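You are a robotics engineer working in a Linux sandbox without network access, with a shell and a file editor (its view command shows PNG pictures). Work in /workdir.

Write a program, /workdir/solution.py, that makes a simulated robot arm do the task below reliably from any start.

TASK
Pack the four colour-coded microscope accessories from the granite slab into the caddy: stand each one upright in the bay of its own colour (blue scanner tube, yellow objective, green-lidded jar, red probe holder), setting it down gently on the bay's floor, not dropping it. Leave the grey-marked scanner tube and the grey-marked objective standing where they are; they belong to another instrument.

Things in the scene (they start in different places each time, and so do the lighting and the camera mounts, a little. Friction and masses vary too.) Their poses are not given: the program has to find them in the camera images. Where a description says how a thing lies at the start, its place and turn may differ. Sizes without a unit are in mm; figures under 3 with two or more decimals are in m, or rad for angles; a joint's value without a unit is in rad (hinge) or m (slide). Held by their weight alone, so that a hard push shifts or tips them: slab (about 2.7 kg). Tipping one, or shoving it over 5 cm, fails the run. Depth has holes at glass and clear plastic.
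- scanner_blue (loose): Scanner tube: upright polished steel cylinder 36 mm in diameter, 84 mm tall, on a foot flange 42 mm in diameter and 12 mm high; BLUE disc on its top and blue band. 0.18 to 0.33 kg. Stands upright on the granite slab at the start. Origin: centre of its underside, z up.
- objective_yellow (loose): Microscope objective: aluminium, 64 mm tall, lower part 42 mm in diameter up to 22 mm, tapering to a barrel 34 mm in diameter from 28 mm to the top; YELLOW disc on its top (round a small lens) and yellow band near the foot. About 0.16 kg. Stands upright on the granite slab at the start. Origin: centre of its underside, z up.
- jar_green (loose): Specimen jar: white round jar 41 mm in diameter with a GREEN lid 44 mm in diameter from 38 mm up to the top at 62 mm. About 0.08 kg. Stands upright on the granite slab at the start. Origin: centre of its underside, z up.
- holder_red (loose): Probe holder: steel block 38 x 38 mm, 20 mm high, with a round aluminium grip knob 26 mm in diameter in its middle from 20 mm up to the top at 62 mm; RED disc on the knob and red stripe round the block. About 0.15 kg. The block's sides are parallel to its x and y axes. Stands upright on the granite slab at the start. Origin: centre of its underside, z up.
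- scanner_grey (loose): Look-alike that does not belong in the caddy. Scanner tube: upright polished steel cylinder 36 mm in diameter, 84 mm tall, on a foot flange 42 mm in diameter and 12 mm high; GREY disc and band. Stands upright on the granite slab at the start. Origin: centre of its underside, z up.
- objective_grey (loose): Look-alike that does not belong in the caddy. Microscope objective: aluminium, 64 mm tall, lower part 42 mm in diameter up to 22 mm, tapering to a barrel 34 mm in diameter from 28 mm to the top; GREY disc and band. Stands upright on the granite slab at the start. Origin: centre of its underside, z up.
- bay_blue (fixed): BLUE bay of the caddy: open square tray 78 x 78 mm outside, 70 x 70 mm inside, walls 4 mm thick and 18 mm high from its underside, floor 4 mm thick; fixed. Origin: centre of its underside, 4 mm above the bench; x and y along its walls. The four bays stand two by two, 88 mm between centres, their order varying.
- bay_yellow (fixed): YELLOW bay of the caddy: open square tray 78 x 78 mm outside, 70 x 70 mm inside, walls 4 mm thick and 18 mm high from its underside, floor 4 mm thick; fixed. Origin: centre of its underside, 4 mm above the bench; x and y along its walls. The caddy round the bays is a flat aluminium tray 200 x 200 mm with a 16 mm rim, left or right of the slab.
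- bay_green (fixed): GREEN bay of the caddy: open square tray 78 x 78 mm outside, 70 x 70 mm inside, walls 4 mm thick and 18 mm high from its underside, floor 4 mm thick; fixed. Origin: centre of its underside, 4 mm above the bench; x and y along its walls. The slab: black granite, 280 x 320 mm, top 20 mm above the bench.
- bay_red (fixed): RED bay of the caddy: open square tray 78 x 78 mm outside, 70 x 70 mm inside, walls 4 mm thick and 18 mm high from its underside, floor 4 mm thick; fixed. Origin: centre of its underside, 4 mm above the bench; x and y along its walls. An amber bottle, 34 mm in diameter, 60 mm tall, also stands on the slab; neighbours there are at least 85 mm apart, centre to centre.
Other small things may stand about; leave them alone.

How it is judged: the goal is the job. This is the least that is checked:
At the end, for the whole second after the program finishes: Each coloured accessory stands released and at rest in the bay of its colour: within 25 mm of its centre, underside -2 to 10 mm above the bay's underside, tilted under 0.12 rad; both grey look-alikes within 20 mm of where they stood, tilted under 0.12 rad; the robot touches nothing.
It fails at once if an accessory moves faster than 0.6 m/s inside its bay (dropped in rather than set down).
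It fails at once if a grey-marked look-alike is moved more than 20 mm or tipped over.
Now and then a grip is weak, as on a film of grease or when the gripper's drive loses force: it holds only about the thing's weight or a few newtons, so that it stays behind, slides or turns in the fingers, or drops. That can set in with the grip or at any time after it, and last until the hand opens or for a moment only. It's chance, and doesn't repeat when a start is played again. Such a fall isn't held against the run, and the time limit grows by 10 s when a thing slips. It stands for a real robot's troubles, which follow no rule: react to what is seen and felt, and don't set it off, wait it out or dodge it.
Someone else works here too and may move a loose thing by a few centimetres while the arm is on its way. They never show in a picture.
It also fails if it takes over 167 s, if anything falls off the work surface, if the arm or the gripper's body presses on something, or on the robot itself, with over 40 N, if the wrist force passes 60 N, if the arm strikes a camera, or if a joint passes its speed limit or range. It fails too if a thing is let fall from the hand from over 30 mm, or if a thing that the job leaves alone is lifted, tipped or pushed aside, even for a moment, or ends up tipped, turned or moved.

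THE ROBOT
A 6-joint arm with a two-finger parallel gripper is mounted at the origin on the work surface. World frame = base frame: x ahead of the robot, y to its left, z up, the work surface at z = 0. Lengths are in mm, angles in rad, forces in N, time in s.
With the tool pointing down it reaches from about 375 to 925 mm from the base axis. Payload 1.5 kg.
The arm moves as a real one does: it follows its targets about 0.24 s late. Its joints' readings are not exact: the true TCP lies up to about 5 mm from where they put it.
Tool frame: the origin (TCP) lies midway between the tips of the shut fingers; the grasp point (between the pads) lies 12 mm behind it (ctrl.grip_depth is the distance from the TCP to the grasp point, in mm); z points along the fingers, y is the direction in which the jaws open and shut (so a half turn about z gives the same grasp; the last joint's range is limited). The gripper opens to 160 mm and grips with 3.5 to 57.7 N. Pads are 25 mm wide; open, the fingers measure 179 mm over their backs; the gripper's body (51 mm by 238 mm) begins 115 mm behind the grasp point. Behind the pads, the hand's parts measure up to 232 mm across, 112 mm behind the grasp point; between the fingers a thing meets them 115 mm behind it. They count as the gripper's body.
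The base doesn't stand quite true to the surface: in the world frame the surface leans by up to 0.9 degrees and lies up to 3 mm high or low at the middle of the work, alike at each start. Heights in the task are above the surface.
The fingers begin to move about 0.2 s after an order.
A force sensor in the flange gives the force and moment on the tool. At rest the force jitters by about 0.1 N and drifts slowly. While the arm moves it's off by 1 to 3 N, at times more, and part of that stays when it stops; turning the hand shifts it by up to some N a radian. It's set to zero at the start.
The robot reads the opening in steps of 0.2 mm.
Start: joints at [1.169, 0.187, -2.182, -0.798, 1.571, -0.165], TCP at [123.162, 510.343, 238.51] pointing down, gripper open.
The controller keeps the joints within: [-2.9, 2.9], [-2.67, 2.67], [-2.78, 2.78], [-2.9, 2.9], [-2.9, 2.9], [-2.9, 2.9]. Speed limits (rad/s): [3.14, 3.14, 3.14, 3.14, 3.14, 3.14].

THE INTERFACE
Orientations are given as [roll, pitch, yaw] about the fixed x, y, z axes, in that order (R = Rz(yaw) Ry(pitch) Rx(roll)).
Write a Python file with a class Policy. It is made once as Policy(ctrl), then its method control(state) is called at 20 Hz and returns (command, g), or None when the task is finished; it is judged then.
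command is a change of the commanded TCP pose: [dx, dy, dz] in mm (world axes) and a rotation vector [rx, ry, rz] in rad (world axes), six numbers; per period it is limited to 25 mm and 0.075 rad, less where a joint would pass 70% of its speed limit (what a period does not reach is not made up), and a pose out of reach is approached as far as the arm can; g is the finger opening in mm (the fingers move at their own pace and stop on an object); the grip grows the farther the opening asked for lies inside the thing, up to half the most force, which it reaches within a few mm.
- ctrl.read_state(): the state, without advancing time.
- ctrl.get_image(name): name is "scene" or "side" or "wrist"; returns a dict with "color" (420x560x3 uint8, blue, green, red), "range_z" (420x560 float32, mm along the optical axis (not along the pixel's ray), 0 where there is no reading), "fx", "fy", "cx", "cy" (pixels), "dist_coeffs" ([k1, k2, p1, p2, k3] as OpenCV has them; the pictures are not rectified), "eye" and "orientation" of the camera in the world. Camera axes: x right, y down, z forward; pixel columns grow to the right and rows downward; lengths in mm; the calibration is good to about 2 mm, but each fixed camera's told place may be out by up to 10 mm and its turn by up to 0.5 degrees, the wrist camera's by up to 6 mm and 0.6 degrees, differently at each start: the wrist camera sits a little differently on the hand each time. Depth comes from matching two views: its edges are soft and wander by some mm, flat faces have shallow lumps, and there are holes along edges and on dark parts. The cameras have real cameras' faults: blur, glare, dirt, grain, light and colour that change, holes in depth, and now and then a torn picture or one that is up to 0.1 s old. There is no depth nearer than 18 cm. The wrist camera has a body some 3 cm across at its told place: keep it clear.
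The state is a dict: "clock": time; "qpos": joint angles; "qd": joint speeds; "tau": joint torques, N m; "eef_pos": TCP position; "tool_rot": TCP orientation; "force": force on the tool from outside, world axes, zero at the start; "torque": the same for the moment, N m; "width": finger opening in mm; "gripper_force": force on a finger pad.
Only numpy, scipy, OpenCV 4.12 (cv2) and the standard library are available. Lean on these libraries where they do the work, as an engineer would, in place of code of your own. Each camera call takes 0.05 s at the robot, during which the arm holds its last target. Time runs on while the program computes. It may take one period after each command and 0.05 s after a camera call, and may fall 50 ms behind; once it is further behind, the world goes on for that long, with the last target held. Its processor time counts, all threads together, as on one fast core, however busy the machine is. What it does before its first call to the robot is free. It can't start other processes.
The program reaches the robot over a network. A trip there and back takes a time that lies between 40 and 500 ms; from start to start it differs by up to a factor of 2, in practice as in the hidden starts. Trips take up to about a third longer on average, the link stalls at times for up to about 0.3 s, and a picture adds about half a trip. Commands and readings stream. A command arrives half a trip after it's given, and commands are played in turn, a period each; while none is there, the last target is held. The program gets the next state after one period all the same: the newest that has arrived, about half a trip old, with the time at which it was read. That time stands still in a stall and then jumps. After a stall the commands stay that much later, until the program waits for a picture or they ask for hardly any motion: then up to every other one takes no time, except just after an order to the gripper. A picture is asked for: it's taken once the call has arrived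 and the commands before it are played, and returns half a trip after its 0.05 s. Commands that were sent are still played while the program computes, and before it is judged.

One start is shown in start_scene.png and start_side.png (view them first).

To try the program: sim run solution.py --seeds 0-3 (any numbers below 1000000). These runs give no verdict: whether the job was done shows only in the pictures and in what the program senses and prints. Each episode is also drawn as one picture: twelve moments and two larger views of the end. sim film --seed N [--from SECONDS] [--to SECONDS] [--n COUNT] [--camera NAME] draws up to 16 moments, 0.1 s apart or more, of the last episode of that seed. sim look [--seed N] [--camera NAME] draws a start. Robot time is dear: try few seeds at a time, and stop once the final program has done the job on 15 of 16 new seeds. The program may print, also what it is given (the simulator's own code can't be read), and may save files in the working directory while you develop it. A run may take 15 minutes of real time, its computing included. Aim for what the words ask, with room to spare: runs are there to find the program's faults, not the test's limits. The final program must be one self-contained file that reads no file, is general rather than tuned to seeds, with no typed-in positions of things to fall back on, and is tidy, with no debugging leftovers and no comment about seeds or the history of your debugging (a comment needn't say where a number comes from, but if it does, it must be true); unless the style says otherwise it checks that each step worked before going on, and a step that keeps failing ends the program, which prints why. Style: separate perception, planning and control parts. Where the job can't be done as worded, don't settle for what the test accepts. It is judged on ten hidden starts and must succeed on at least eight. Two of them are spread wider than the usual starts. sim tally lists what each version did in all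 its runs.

View /workdir/start_scene.png

View /workdir/start_side.png

```bash
cd /workdir; ls -la; sim --help; sim run --help; sim look --help; sim film --help; nproc; python3 -V
```

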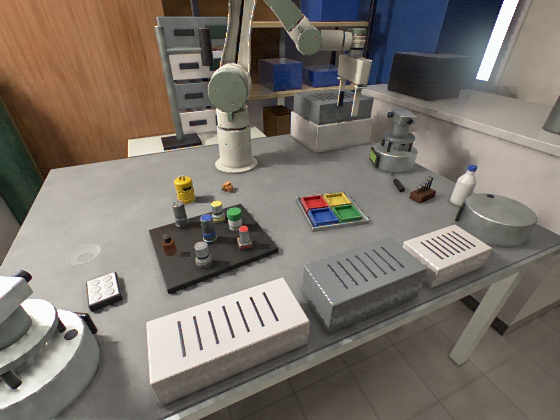

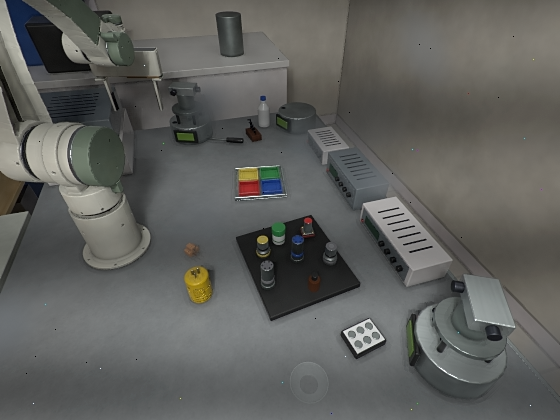

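```text
total 628
drwxr-xr-x  3 agent agent   4096 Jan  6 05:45 .
drwxr-xr-x 23 root  root    4096 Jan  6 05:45 ..
drwxr-xr-x  2 agent agent   4096 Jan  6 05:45 pics
-rw-r--r--  1 agent agent 364508 Jan  1  1970 start_scene.png
-rw-r--r--  1 agent agent 263385 Jan  1  1970 start_side.png
usage: sim [-h] {run,look,film,tally} ...

positional arguments:
  {run,look,film,tally}

options:
  -h, --help            show this help message and exit
usage: sim run [-h] [--seeds SEEDS] [--film] program

positional arguments:
  program

options:
  -h, --help     show this help message and exit
  --seeds SEEDS
  --film
usage: sim look [-h] [--seed SEED] [--camera CAMERA]

options:
  -h, --help       show this help message and exit
  --seed SEED
  --camera CAMERA
usage: sim film [-h] [--seed SEED] [--from START] [--to STOP] [--n N]
                [--camera CAMERA]

options:
  -h, --help       show this help message and exit
  --seed SEED
  --from START
  --to STOP
  --n N
  --camera CAMERA
4
Python 3.13.15
```

```bash
cd /workdir; sim look --seed 0 --camera wrist; sim look --seed 1; sim look --seed 2 --camera side; ls pics; sim tally; python3 -c "import numpy, scipy, cv2; print(numpy.__version__, scipy.__version__, cv2.__version__)"; python3 -c "import matplotlib"
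```

```text
picture: /workdir/pics/look_1.png
picture: /workdir/pics/look_2.png
picture: /workdir/pics/look_3.png
look_1.png
look_2.png
look_3.png
no runs yet
2.3.5 1.16.1 4.12.0
Traceback (most recent call last):
  File "<string>", line 1, in <module>
    import matplotlib
ModuleNotFoundError: No module named 'matplotlib'
```

View /workdir/pics/look_1.png

View /workdir/pics/look_2.png

View /workdir/pics/look_3.png

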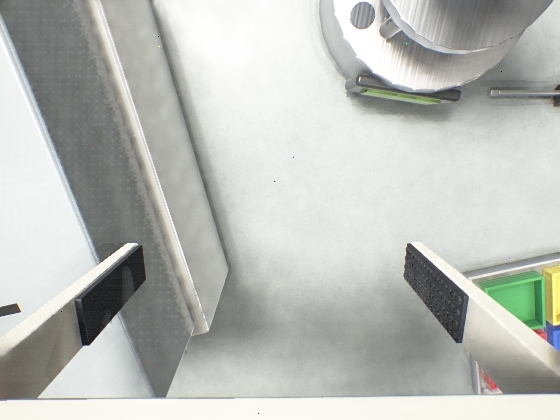

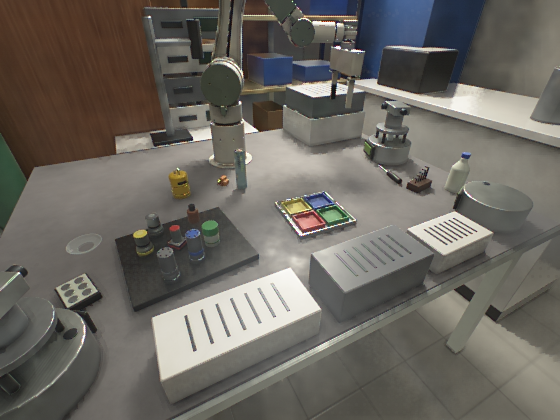

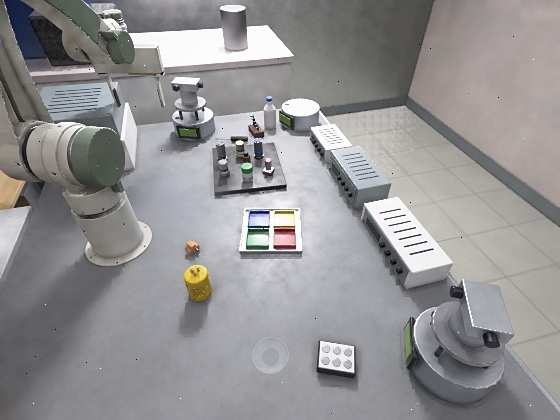

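```bash
cd /workdir; mkdir -p dev; cat > dev/probe0.py <<'E'
import numpy as np, pickle, time
class Policy:
    def __init__(s, ctrl):
        s.c=ctrl; s.n=0
        print([a for a in dir(ctrl) if not a.startswith('_')], ctrl.grip_depth)
    def control(s, st):
        print(st)
        out={}
        for n in ('scene','side','wrist'):
            im=s.c.get_image(n); out[n]=im
            print(n,{k:v for k,v in im.items() if k not in('color','range_z')}, s.c.read_state()['clock'])
        out['st']=st
        pickle.dump(out,open('/workdir/dev/p0.pkl','wb'))
        return None
E
sim run dev/probe0.py --seeds 0; ls dev pics
```

```text
seed 0: ran (2.27 s)
  peaks (forces smoothed over 0.04 s; joint_speed as a share of its limit): {'wrist_N': 0.42, 'joint_speed': 0.0}
  printed:
    ['MotionError', 'get_image', 'grip_depth', 'read_state'] 11.5
    {'clock': 0.0, 'qpos': array([ 1.16886051,  0.19235854, -2.18945871, -0.79184608,  1.57083535,
           -0.16520418]), 'qd': array([ 1.57649875e-03, -1.63283578e-03, -2.19686455e-03, -2.65162456e-03,
           -3.39511999e-03,  5.19711919e-05]), 'tau': array([-2.51483882e-01, -3.15506362e+01,  1.94041406e+01, -5.08258060e+00,
           -1.61943419e-02,  1.26850024e-03]), 'eef_pos': array([120.65617017, 504.55254378, 231.09328058]), 'tool_rot': array([-3.13840041,  0.01890732,  1.33409449]), 'force': array([0., 0., 0.]), 'torque': array([-4.26964389e-05, -6.00752536e-04,  3.63401457e-04]), 'gripper_force': 0.0, 'width': 160.024}
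    scene {'fx': 288.3222222222222, 'fy': 288.3222222222222, 'cx': 279.5, 'cy': 209.5, 'dist_coeffs': array([-0.0091,  0.0116,  0.    ,  0.    ,  0.    ]), 'eye': array([1217.54130701, -339.15256473,  583.26958558]), 'orientation': array([-2.18793841, -0.00380857,  1.13682783])} 0.2333
    side {'fx': 330.4875, 'fy': 330.4875, 'cx': 285.8, 'cy': 208.625, 'dist_coeffs': array([0.0532, 0.    , 0.    , 0.    , 0.    ]), 'eye': array([ 326.91081238, -871.5221269 ,  784.03257801]), 'orientation': array([-2.2756001 ,  0.00445265, -0.25949514])} 0.55
    wrist {'fx': 343.96250000000003, 'fy': 343.53375, 'cx': 281.45125, 'cy': 210.8125, 'dist_coeffs': array([-5.357e-02,  5.939e-02, -7.800e-04, -1.000e-05, -2.017e-02]), 'eye': array([146.873085  , 583.18765186, 428.17231495]), 'orientation': array([ 2.87278475e+00,  2.70842197e-03, -2.36231102e-01])} 0.8667
1 run
dev:
p0.pkl
probe0.py

pics:
look_1.png
look_2.png
look_3.png
```

```bash
cd /workdir; cat > dev/a.py <<'E'
import pickle,numpy as np,cv2
from scipy.spatial.transform import Rotation as R
np.set_printoptions(precision=3,suppress=True)
d=pickle.load(open('dev/p0.pkl','rb'))
st=d['st'];w=d['wrist']
Rt=R.from_euler('xyz',st['tool_rot']).as_matrix();Rc=R.from_euler('xyz',w['orientation']).as_matrix()
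print(Rt);print(Rt.T@Rc, Rt.T@(w['eye']-st['eef_pos']))
def cloud(im):
    h,wd=im['range_z'].shape
    u,v=np.meshgrid(np.arange(wd),np.arange(h))
    K=np.array([[im['fx'],0,im['cx']],[0,im['fy'],im['cy']],[0,0,1]])
    n=cv2.undistortPoints(np.stack([u,v],-1).reshape(-1,1,2).astype('f4'),K,im['dist_coeffs']).reshape(h,wd,2)
    p=np.dstack([n,np.ones((h,wd))])*im['range_z'][...,None]
    return p@R.from_euler('xyz',im['orientation']).as_matrix().T+im['eye']
outs=[]
for n in('scene','side'):
    P=cloud(d[n]);ok=d[n]['range_z']>0
    p=P[ok];c=d[n]['color'][ok]
    o=np.argsort(p[:,2]);p=p[o];c=c[o]
    img=np.zeros((800,600,3),'u1');hh=img.copy()
    for q,cc in zip(p,c):
        if q[2]<-30 or q[2]>400: continue
        xy=(int((q[0]+100)/2),int((800-q[1])/2))
        cv2.circle(img,xy,1,cc.tolist(),-1)
        cv2.circle(hh,xy,1,cv2.applyColorMap(np.uint8([[np.clip((q[2]+20)*1.2,0,255)]]),cv2.COLORMAP_JET)[0,0].tolist(),-1)
    outs+=[img,hh]
cv2.imwrite('dev/o.png',np.hstack(outs[:3]))
E
python3 dev/a.py
```

View /workdir/dev/o.png

```text
[[ 0.234  0.972 -0.008]
 [ 0.972 -0.235 -0.018]
 [-0.019 -0.003 -1.   ]]
[[ 0.001 -0.969 -0.247]
 [ 1.     0.     0.001]
 [-0.    -0.247  0.969]] [  78.85     6.412 -198.627]
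```

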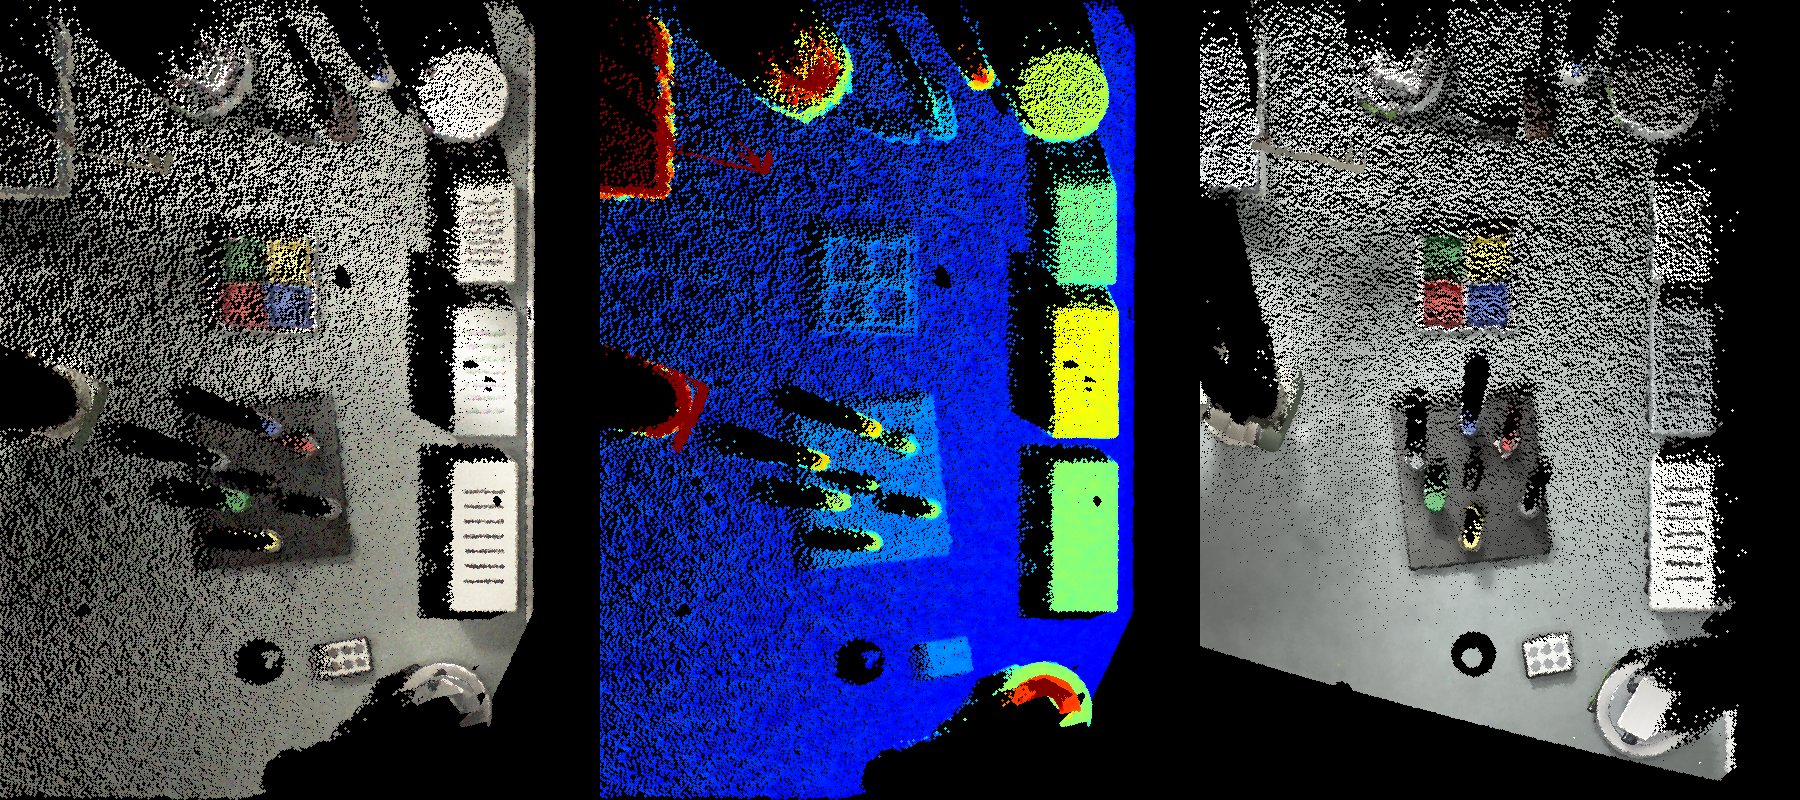

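```bash
cd /workdir; cat > dev/probe1.py <<'E'
import numpy as np, pickle
from scipy.spatial.transform import Rotation as R
def down(y): return R.from_euler('xyz',[np.pi,0,y])
class Policy:
    def __init__(s, ctrl):
        s.c=ctrl; s.g=160; s.log=[]; s.ims=[]; s.gen=s.run()
    def control(s, st):
        s.st=st
        try: c=next(s.gen)
        except StopIteration:
            pickle.dump((s.log,s.ims),open('/workdir/dev/p1.pkl','wb')); return None
        s.log.append((st,c,s.g)); return c,s.g
    def wait(s,n):
        for i in range(n): yield np.zeros(6)
    def move(s,p,r,v=250):
        dp=np.array(p)-s.st['eef_pos']; dr=(r*R.from_euler('xyz',s.st['tool_rot']).inv()).as_rotvec()
        T=max(np.linalg.norm(dp)/v,np.linalg.norm(dr)/1.2,.25)*1.57; n=int(T*20)+1
        w=np.diff((1-np.cos(np.linspace(0,np.pi,n+1)))/2)
        for k in w: yield np.r_[dp,dr]*k
        yield from s.wait(20)
    def snap(s,n='wrist'):
        im=s.c.get_image(n); s.ims.append((im,s.st,s.c.read_state()))
    def run(s):
        yield from s.wait(10)
        yield from s.move([440,230,220],down(0.3)); s.snap()
        yield from s.move([440,-165,220],down(0.0)); s.snap()
        yield from s.move([440,-165,220],down(1.2)); s.snap()
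        yield from s.move([440,-165,220],down(-1.2)); s.snap()
        yield from s.move([440,-165,220],down(-2.4)); s.snap()
        s.g=70
        yield from s.move([372,-200,140],down(0)); s.snap()
        s.g=0
        yield from s.wait(30); s.snap()
        s.g=70
        yield from s.move([440,-55,140],down(0)); s.snap()
        yield from s.move([440,230,140],down(0)); s.snap()
E
sim run dev/probe1.py --seeds 0
cat > dev/a.py <<'E'
import pickle,numpy as np,cv2
from scipy.spatial.transform import Rotation as R
np.set_printoptions(precision=3,suppress=True,linewidth=200)
log,ims=pickle.load(open('dev/p1.pkl','rb'))
t=[]
for w,st,s2 in ims:
    Rt=R.from_euler('xyz',st['tool_rot']);Rc=R.from_euler('xyz',w['orientation'])
    print(st['clock'],st['eef_pos'],st['tool_rot'],(Rt.inv()*Rc).as_rotvec(), Rt.inv().apply(w['eye']-st['eef_pos']),st['force'],st['width'],st['qpos'])
    t.append(w['color'])
cv2.imwrite('dev/o.png',np.vstack([np.hstack(t[i:i+3]) for i in (0,3,6)]))
t=[]
for w,st,s2 in ims:
    z=w['range_z'];c=cv2.applyColorMap(np.uint8(np.clip((z-150)/330*255,0,255)),cv2.COLORMAP_JET);c[z==0]=0;t.append(c)
cv2.imwrite('dev/o2.png',np.vstack([np.hstack(t[i:i+3]) for i in (0,3,6)]))
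p=log[0][0]['eef_pos'].copy()
for i,(st,c,g) in enumerate(log[:170]):
    p+=c[:3]
    if i%3==0:print(i,round(st['clock'],2),p,st['eef_pos'],st['force'],np.abs(st['qd']).max().round(3))
E
python3 dev/a.py
```

View /workdir/dev/o.png

View /workdir/dev/o2.png

```text
seed 0: ran (32.05 s)
  peaks (forces smoothed over 0.04 s; joint_speed as a share of its limit): {'wrist_N': 1.55, 'joint_speed': 0.4}
seed 0 drawn, picture: /workdir/pics/film_2_0.png
1 run
4.0667 [442.53  236.02  227.613] [ 3.138 -0.019  0.3  ] [-0.196 -0.195  1.562] [  78.929    6.491 -198.792] [ 3.546 -3.049  0.166] 160.024 [ 0.319  0.162 -2.281 -0.892  1.567  0.019]
7.95 [ 440.054 -164.981  219.976] [-3.142  0.    -0.   ] [-0.196 -0.195  1.562] [  78.895    6.513 -198.789] [ 4.884 -4.6   -0.481] 160.024 [-0.543  0.116 -2.357 -0.902  1.571 -0.543]
10.8917 [ 440.02  -165.144  219.972] [-3.141  0.     1.2  ] [-0.196 -0.195  1.561] [  78.906    6.423 -198.799] [0.446 0.055 0.323] 160.024 [-0.544  0.116 -2.357 -0.902  1.571 -1.743]
15.375 [ 439.941 -165.081  220.034] [ 3.142 -0.    -1.2  ] [-0.196 -0.195  1.561] [  78.902    6.431 -198.795] [  1.06  -10.226  -0.424] 160.024 [-0.544  0.115 -2.358 -0.902  1.571  0.656]
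18.3 [ 440.005 -164.908  220.036] [-3.142 -0.    -2.4  ] [-0.196 -0.195  1.562] [  78.903    6.435 -198.797] [-4.612 -9.06  -0.166] 160.024 [-0.543  0.115 -2.358 -0.902  1.571  1.856]
22.7917 [ 372.091 -199.963  139.988] [ 3.141 -0.    -0.   ] [-0.196 -0.195  1.561] [  78.886    6.421 -198.771] [ 4.516 -4.871 -0.379] 69.89000000000001 [-0.699  0.311 -2.594 -1.335  1.571 -0.699]
24.6167 [ 372.023 -199.967  139.952] [ 3.141  0.    -0.   ] [-0.196 -0.195  1.561] [  78.904    6.427 -198.798] [ 4.489 -4.663 -0.322] 0.482 [-0.699  0.312 -2.594 -1.335  1.571 -0.699]
26.9167 [439.871 -55.298 139.986] [ 3.142  0.    -0.001] [-0.196 -0.195  1.561] [  79.008    6.123 -198.812] [ 4.044 -5.667 -0.502] 69.89000000000001 [-0.321  0.335 -2.533 -1.297  1.571 -0.32 ]
30.15 [440.142 229.605 139.97 ] [-3.142  0.    -0.   ] [-0.196 -0.195  1.561] [  78.865    5.79  -198.845] [ 4.144 -5.575  0.051] 69.89000000000001 [ 0.306  0.399 -2.378 -1.206  1.571  0.306]
0 0.0 [120.656 504.553 231.093] [120.656 504.553 231.093] [0. 0. 0.] 0.003
3 0.07 [120.656 504.553 231.093] [120.57  504.393 230.908] [ 0.013 -0.02  -0.497] 0.006
6 0.22 [120.656 504.553 231.093] [120.594 504.448 230.973] [-0.384 -0.075 -0.313] 0.004
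9 0.35 [120.656 504.553 231.093] [120.617 504.494 231.027] [-0.207 -0.066 -0.104] 0.003
12 0.52 [123.175 502.389 231.007] [120.616 504.48  231.01 ] [ 0.018 -0.631 -0.364] 0.004
15 0.67 [130.651 495.966 230.751] [120.611 504.468 230.996] [-0.448 -0.203 -0.191] 0.005
18 0.81 [142.848 485.487 230.334] [120.6   504.448 230.976] [-0.1   -0.594 -0.34 ] 0.004
21 0.96 [159.383 471.282 229.769] [123.454 505.236 233.82 ] [-0.938  0.111 -0.275] 0.066
24 1.1 [179.733 453.799 229.072] [130.308 502.629 236.757] [-0.576  0.404 -0.422] 0.135
27 1.27 [203.257 433.59  228.268] [142.724 492.821 237.215] [-0.345  0.527 -0.378] 0.222
30 1.41 [229.212 411.291 227.38 ] [157.43  480.9   237.222] [ 0.2    1.061 -0.494] 0.293
33 1.57 [256.781 387.607 226.437] [177.739 463.808 236.728] [-0.259  0.127 -0.363] 0.367
36 1.72 [285.094 363.283 225.468] [200.29  444.653 236.092] [ 1.381  0.926 -0.472] 0.432
39 1.87 [313.257 339.088 224.505] [225.437 423.247 235.353] [ 1.532 -0.199 -0.345] 0.483
42 2.02 [340.383 315.785 223.577] [252.382 400.243 234.525] [ 1.534 -0.598  0.04 ] 0.514
45 2.16 [365.615 294.107 222.714] [278.712 377.691 233.678] [ 1.609 -0.702 -0.582] 0.528
48 2.32 [388.159 274.739 221.942] [308.218 352.259 232.834] [ 2.337 -0.777  0.377] 0.519
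51 2.46 [407.303 258.293 221.288] [333.742 330.001 232.229] [ 3.124 -1.703 -0.429] 0.489
54 2.62 [422.444 245.285 220.77 ] [360.137 306.358 230.75 ] [ 3.244 -2.114 -0.295] 0.435
57 2.77 [433.103 236.128 220.405] [383.225 286.343 229.949] [ 4.194 -1.356 -0.989] 0.381
60 2.92 [438.945 231.109 220.205] [403.09  268.974 229.182] [ 4.343 -2.576 -0.429] 0.302
63 3.07 [440.066 230.146 220.167] [419.425 255.196 228.578] [ 4.074 -3.09  -0.021] 0.221
66 3.21 [440.066 230.146 220.167] [430.836 245.76  227.995] [ 3.806 -3.76  -0.478] 0.151
69 3.37 [440.066 230.146 220.167] [438.484 239.301 227.622] [ 3.7   -4.444 -0.081] 0.072
72 3.51 [440.066 230.146 220.167] [441.139 237.131 227.575] [ 3.768 -3.057 -0.438] 0.023
75 3.66 [440.066 230.146 220.167] [441.996 236.483 227.63 ] [ 3.667 -3.518 -0.532] 0.008
78 3.81 [440.066 230.146 220.167] [442.321 236.235 227.644] [ 3.38  -3.472 -0.891] 0.003
81 3.97 [440.066 230.146 220.167] [442.477 236.078 227.622] [ 3.541 -3.404 -0.547] 0.003
84 4.46 [440.056 228.626 220.138] [442.595 235.949 227.604] [ 3.524 -3.286 -0.168] 0.004
87 4.59 [440.006 220.71  219.988] [442.596 235.948 227.603] [ 3.832 -3.077 -0.472] 0.004
90 4.76 [439.915 206.288 219.714] [442.654 235.849 227.61 ] [ 3.549 -3.183 -0.667] 0.008
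93 4.9 [439.786 185.85  219.326] [443.16  233.654 227.527] [ 4.124 -2.873 -0.345] 0.06
96 5.05 [439.624 160.092 218.837] [442.672 225.837 227.196] [ 3.776 -3.105 -0.119] 0.143
99 5.2 [439.433 129.891 218.264] [442.625 213.113 227.205] [ 3.763 -3.374 -0.819] 0.207
102 5.36 [439.221  96.277 217.625] [442.628 193.282 226.939] [ 3.931 -2.914  0.504] 0.301
105 5.51 [438.995  60.393 216.944] [442.641 168.698 226.574] [ 3.693 -3.794  0.019] 0.38
108 5.65 [438.762  23.461 216.243] [442.654 141.28  226.19 ] [ 3.41  -3.384  0.447] 0.451
111 5.8 [438.53  -13.26  215.546] [442.612 108.741 225.689] [ 4.196 -3.605 -0.191] 0.511
114 5.96 [438.308 -48.52  214.877] [442.502  71.701 225.073] [ 4.431 -3.726  0.095] 0.542
117 6.1 [438.102 -81.118 214.258] [442.337  37.347 224.469] [ 4.385 -3.285  0.395] 0.556
120 6.26 [ 437.92  -109.946  213.711] [442.111  -1.099 223.806] [ 3.568 -4.771 -0.326] 0.547
123 6.41 [ 437.768 -134.019  213.254] [441.122 -36.1   223.069] [ 3.809 -4.56  -0.708] 0.502
126 6.56 [ 437.652 -152.52   212.903] [441.19  -68.939 222.79 ] [ 3.121 -5.818 -0.639] 0.446
129 6.7 [ 437.574 -164.818  212.669] [440.805 -96.606 222.175] [ 5.297 -4.873  0.141] 0.379
132 6.86 [ 437.538 -170.493  212.561] [ 440.414 -122.862  221.606] [ 4.194 -5.126  0.32 ] 0.296
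135 7.0 [ 437.536 -170.874  212.554] [ 440.218 -141.192  220.959] [ 4.147 -4.873 -0.349] 0.21
138 7.14 [ 437.536 -170.874  212.554] [ 440.177 -154.004  220.348] [ 4.241 -4.997  0.436] 0.128
141 7.3 [ 437.536 -170.874  212.554] [ 440.093 -161.567  220.017] [ 4.477 -5.531 -0.545] 0.053
144 7.46 [ 437.536 -170.874  212.554] [ 440.064 -163.833  219.972] [ 4.183 -5.108 -0.241] 0.017
147 7.6 [ 437.536 -170.874  212.554] [ 440.092 -164.468  220.007] [ 4.546 -4.981 -0.347] 0.004
150 7.76 [ 437.536 -170.874  212.554] [ 440.079 -164.789  219.992] [ 4.77  -4.533 -0.623] 0.004
153 7.9 [ 437.536 -170.874  212.554] [ 440.059 -164.945  219.978] [ 4.541 -4.552 -0.596] 0.003
156 8.39 [ 437.535 -170.874  212.555] [ 440.041 -165.08   219.969] [ 4.552 -4.963 -0.332] 0.002
159 8.54 [ 437.531 -170.875  212.556] [ 440.042 -165.083  219.969] [ 4.898 -4.686 -0.223] 0.001
162 8.68 [ 437.526 -170.877  212.559] [ 440.04  -165.086  219.969] [ 4.505 -4.94  -0.596] 0.085
165 8.83 [ 437.519 -170.879  212.562] [ 440.04  -165.085  219.971] [ 4.115 -4.614 -0.4  ] 0.32
168 8.97 [ 437.511 -170.882  212.565] [ 440.039 -165.09   219.971] [ 4.338 -5.368  0.033] 0.578
```

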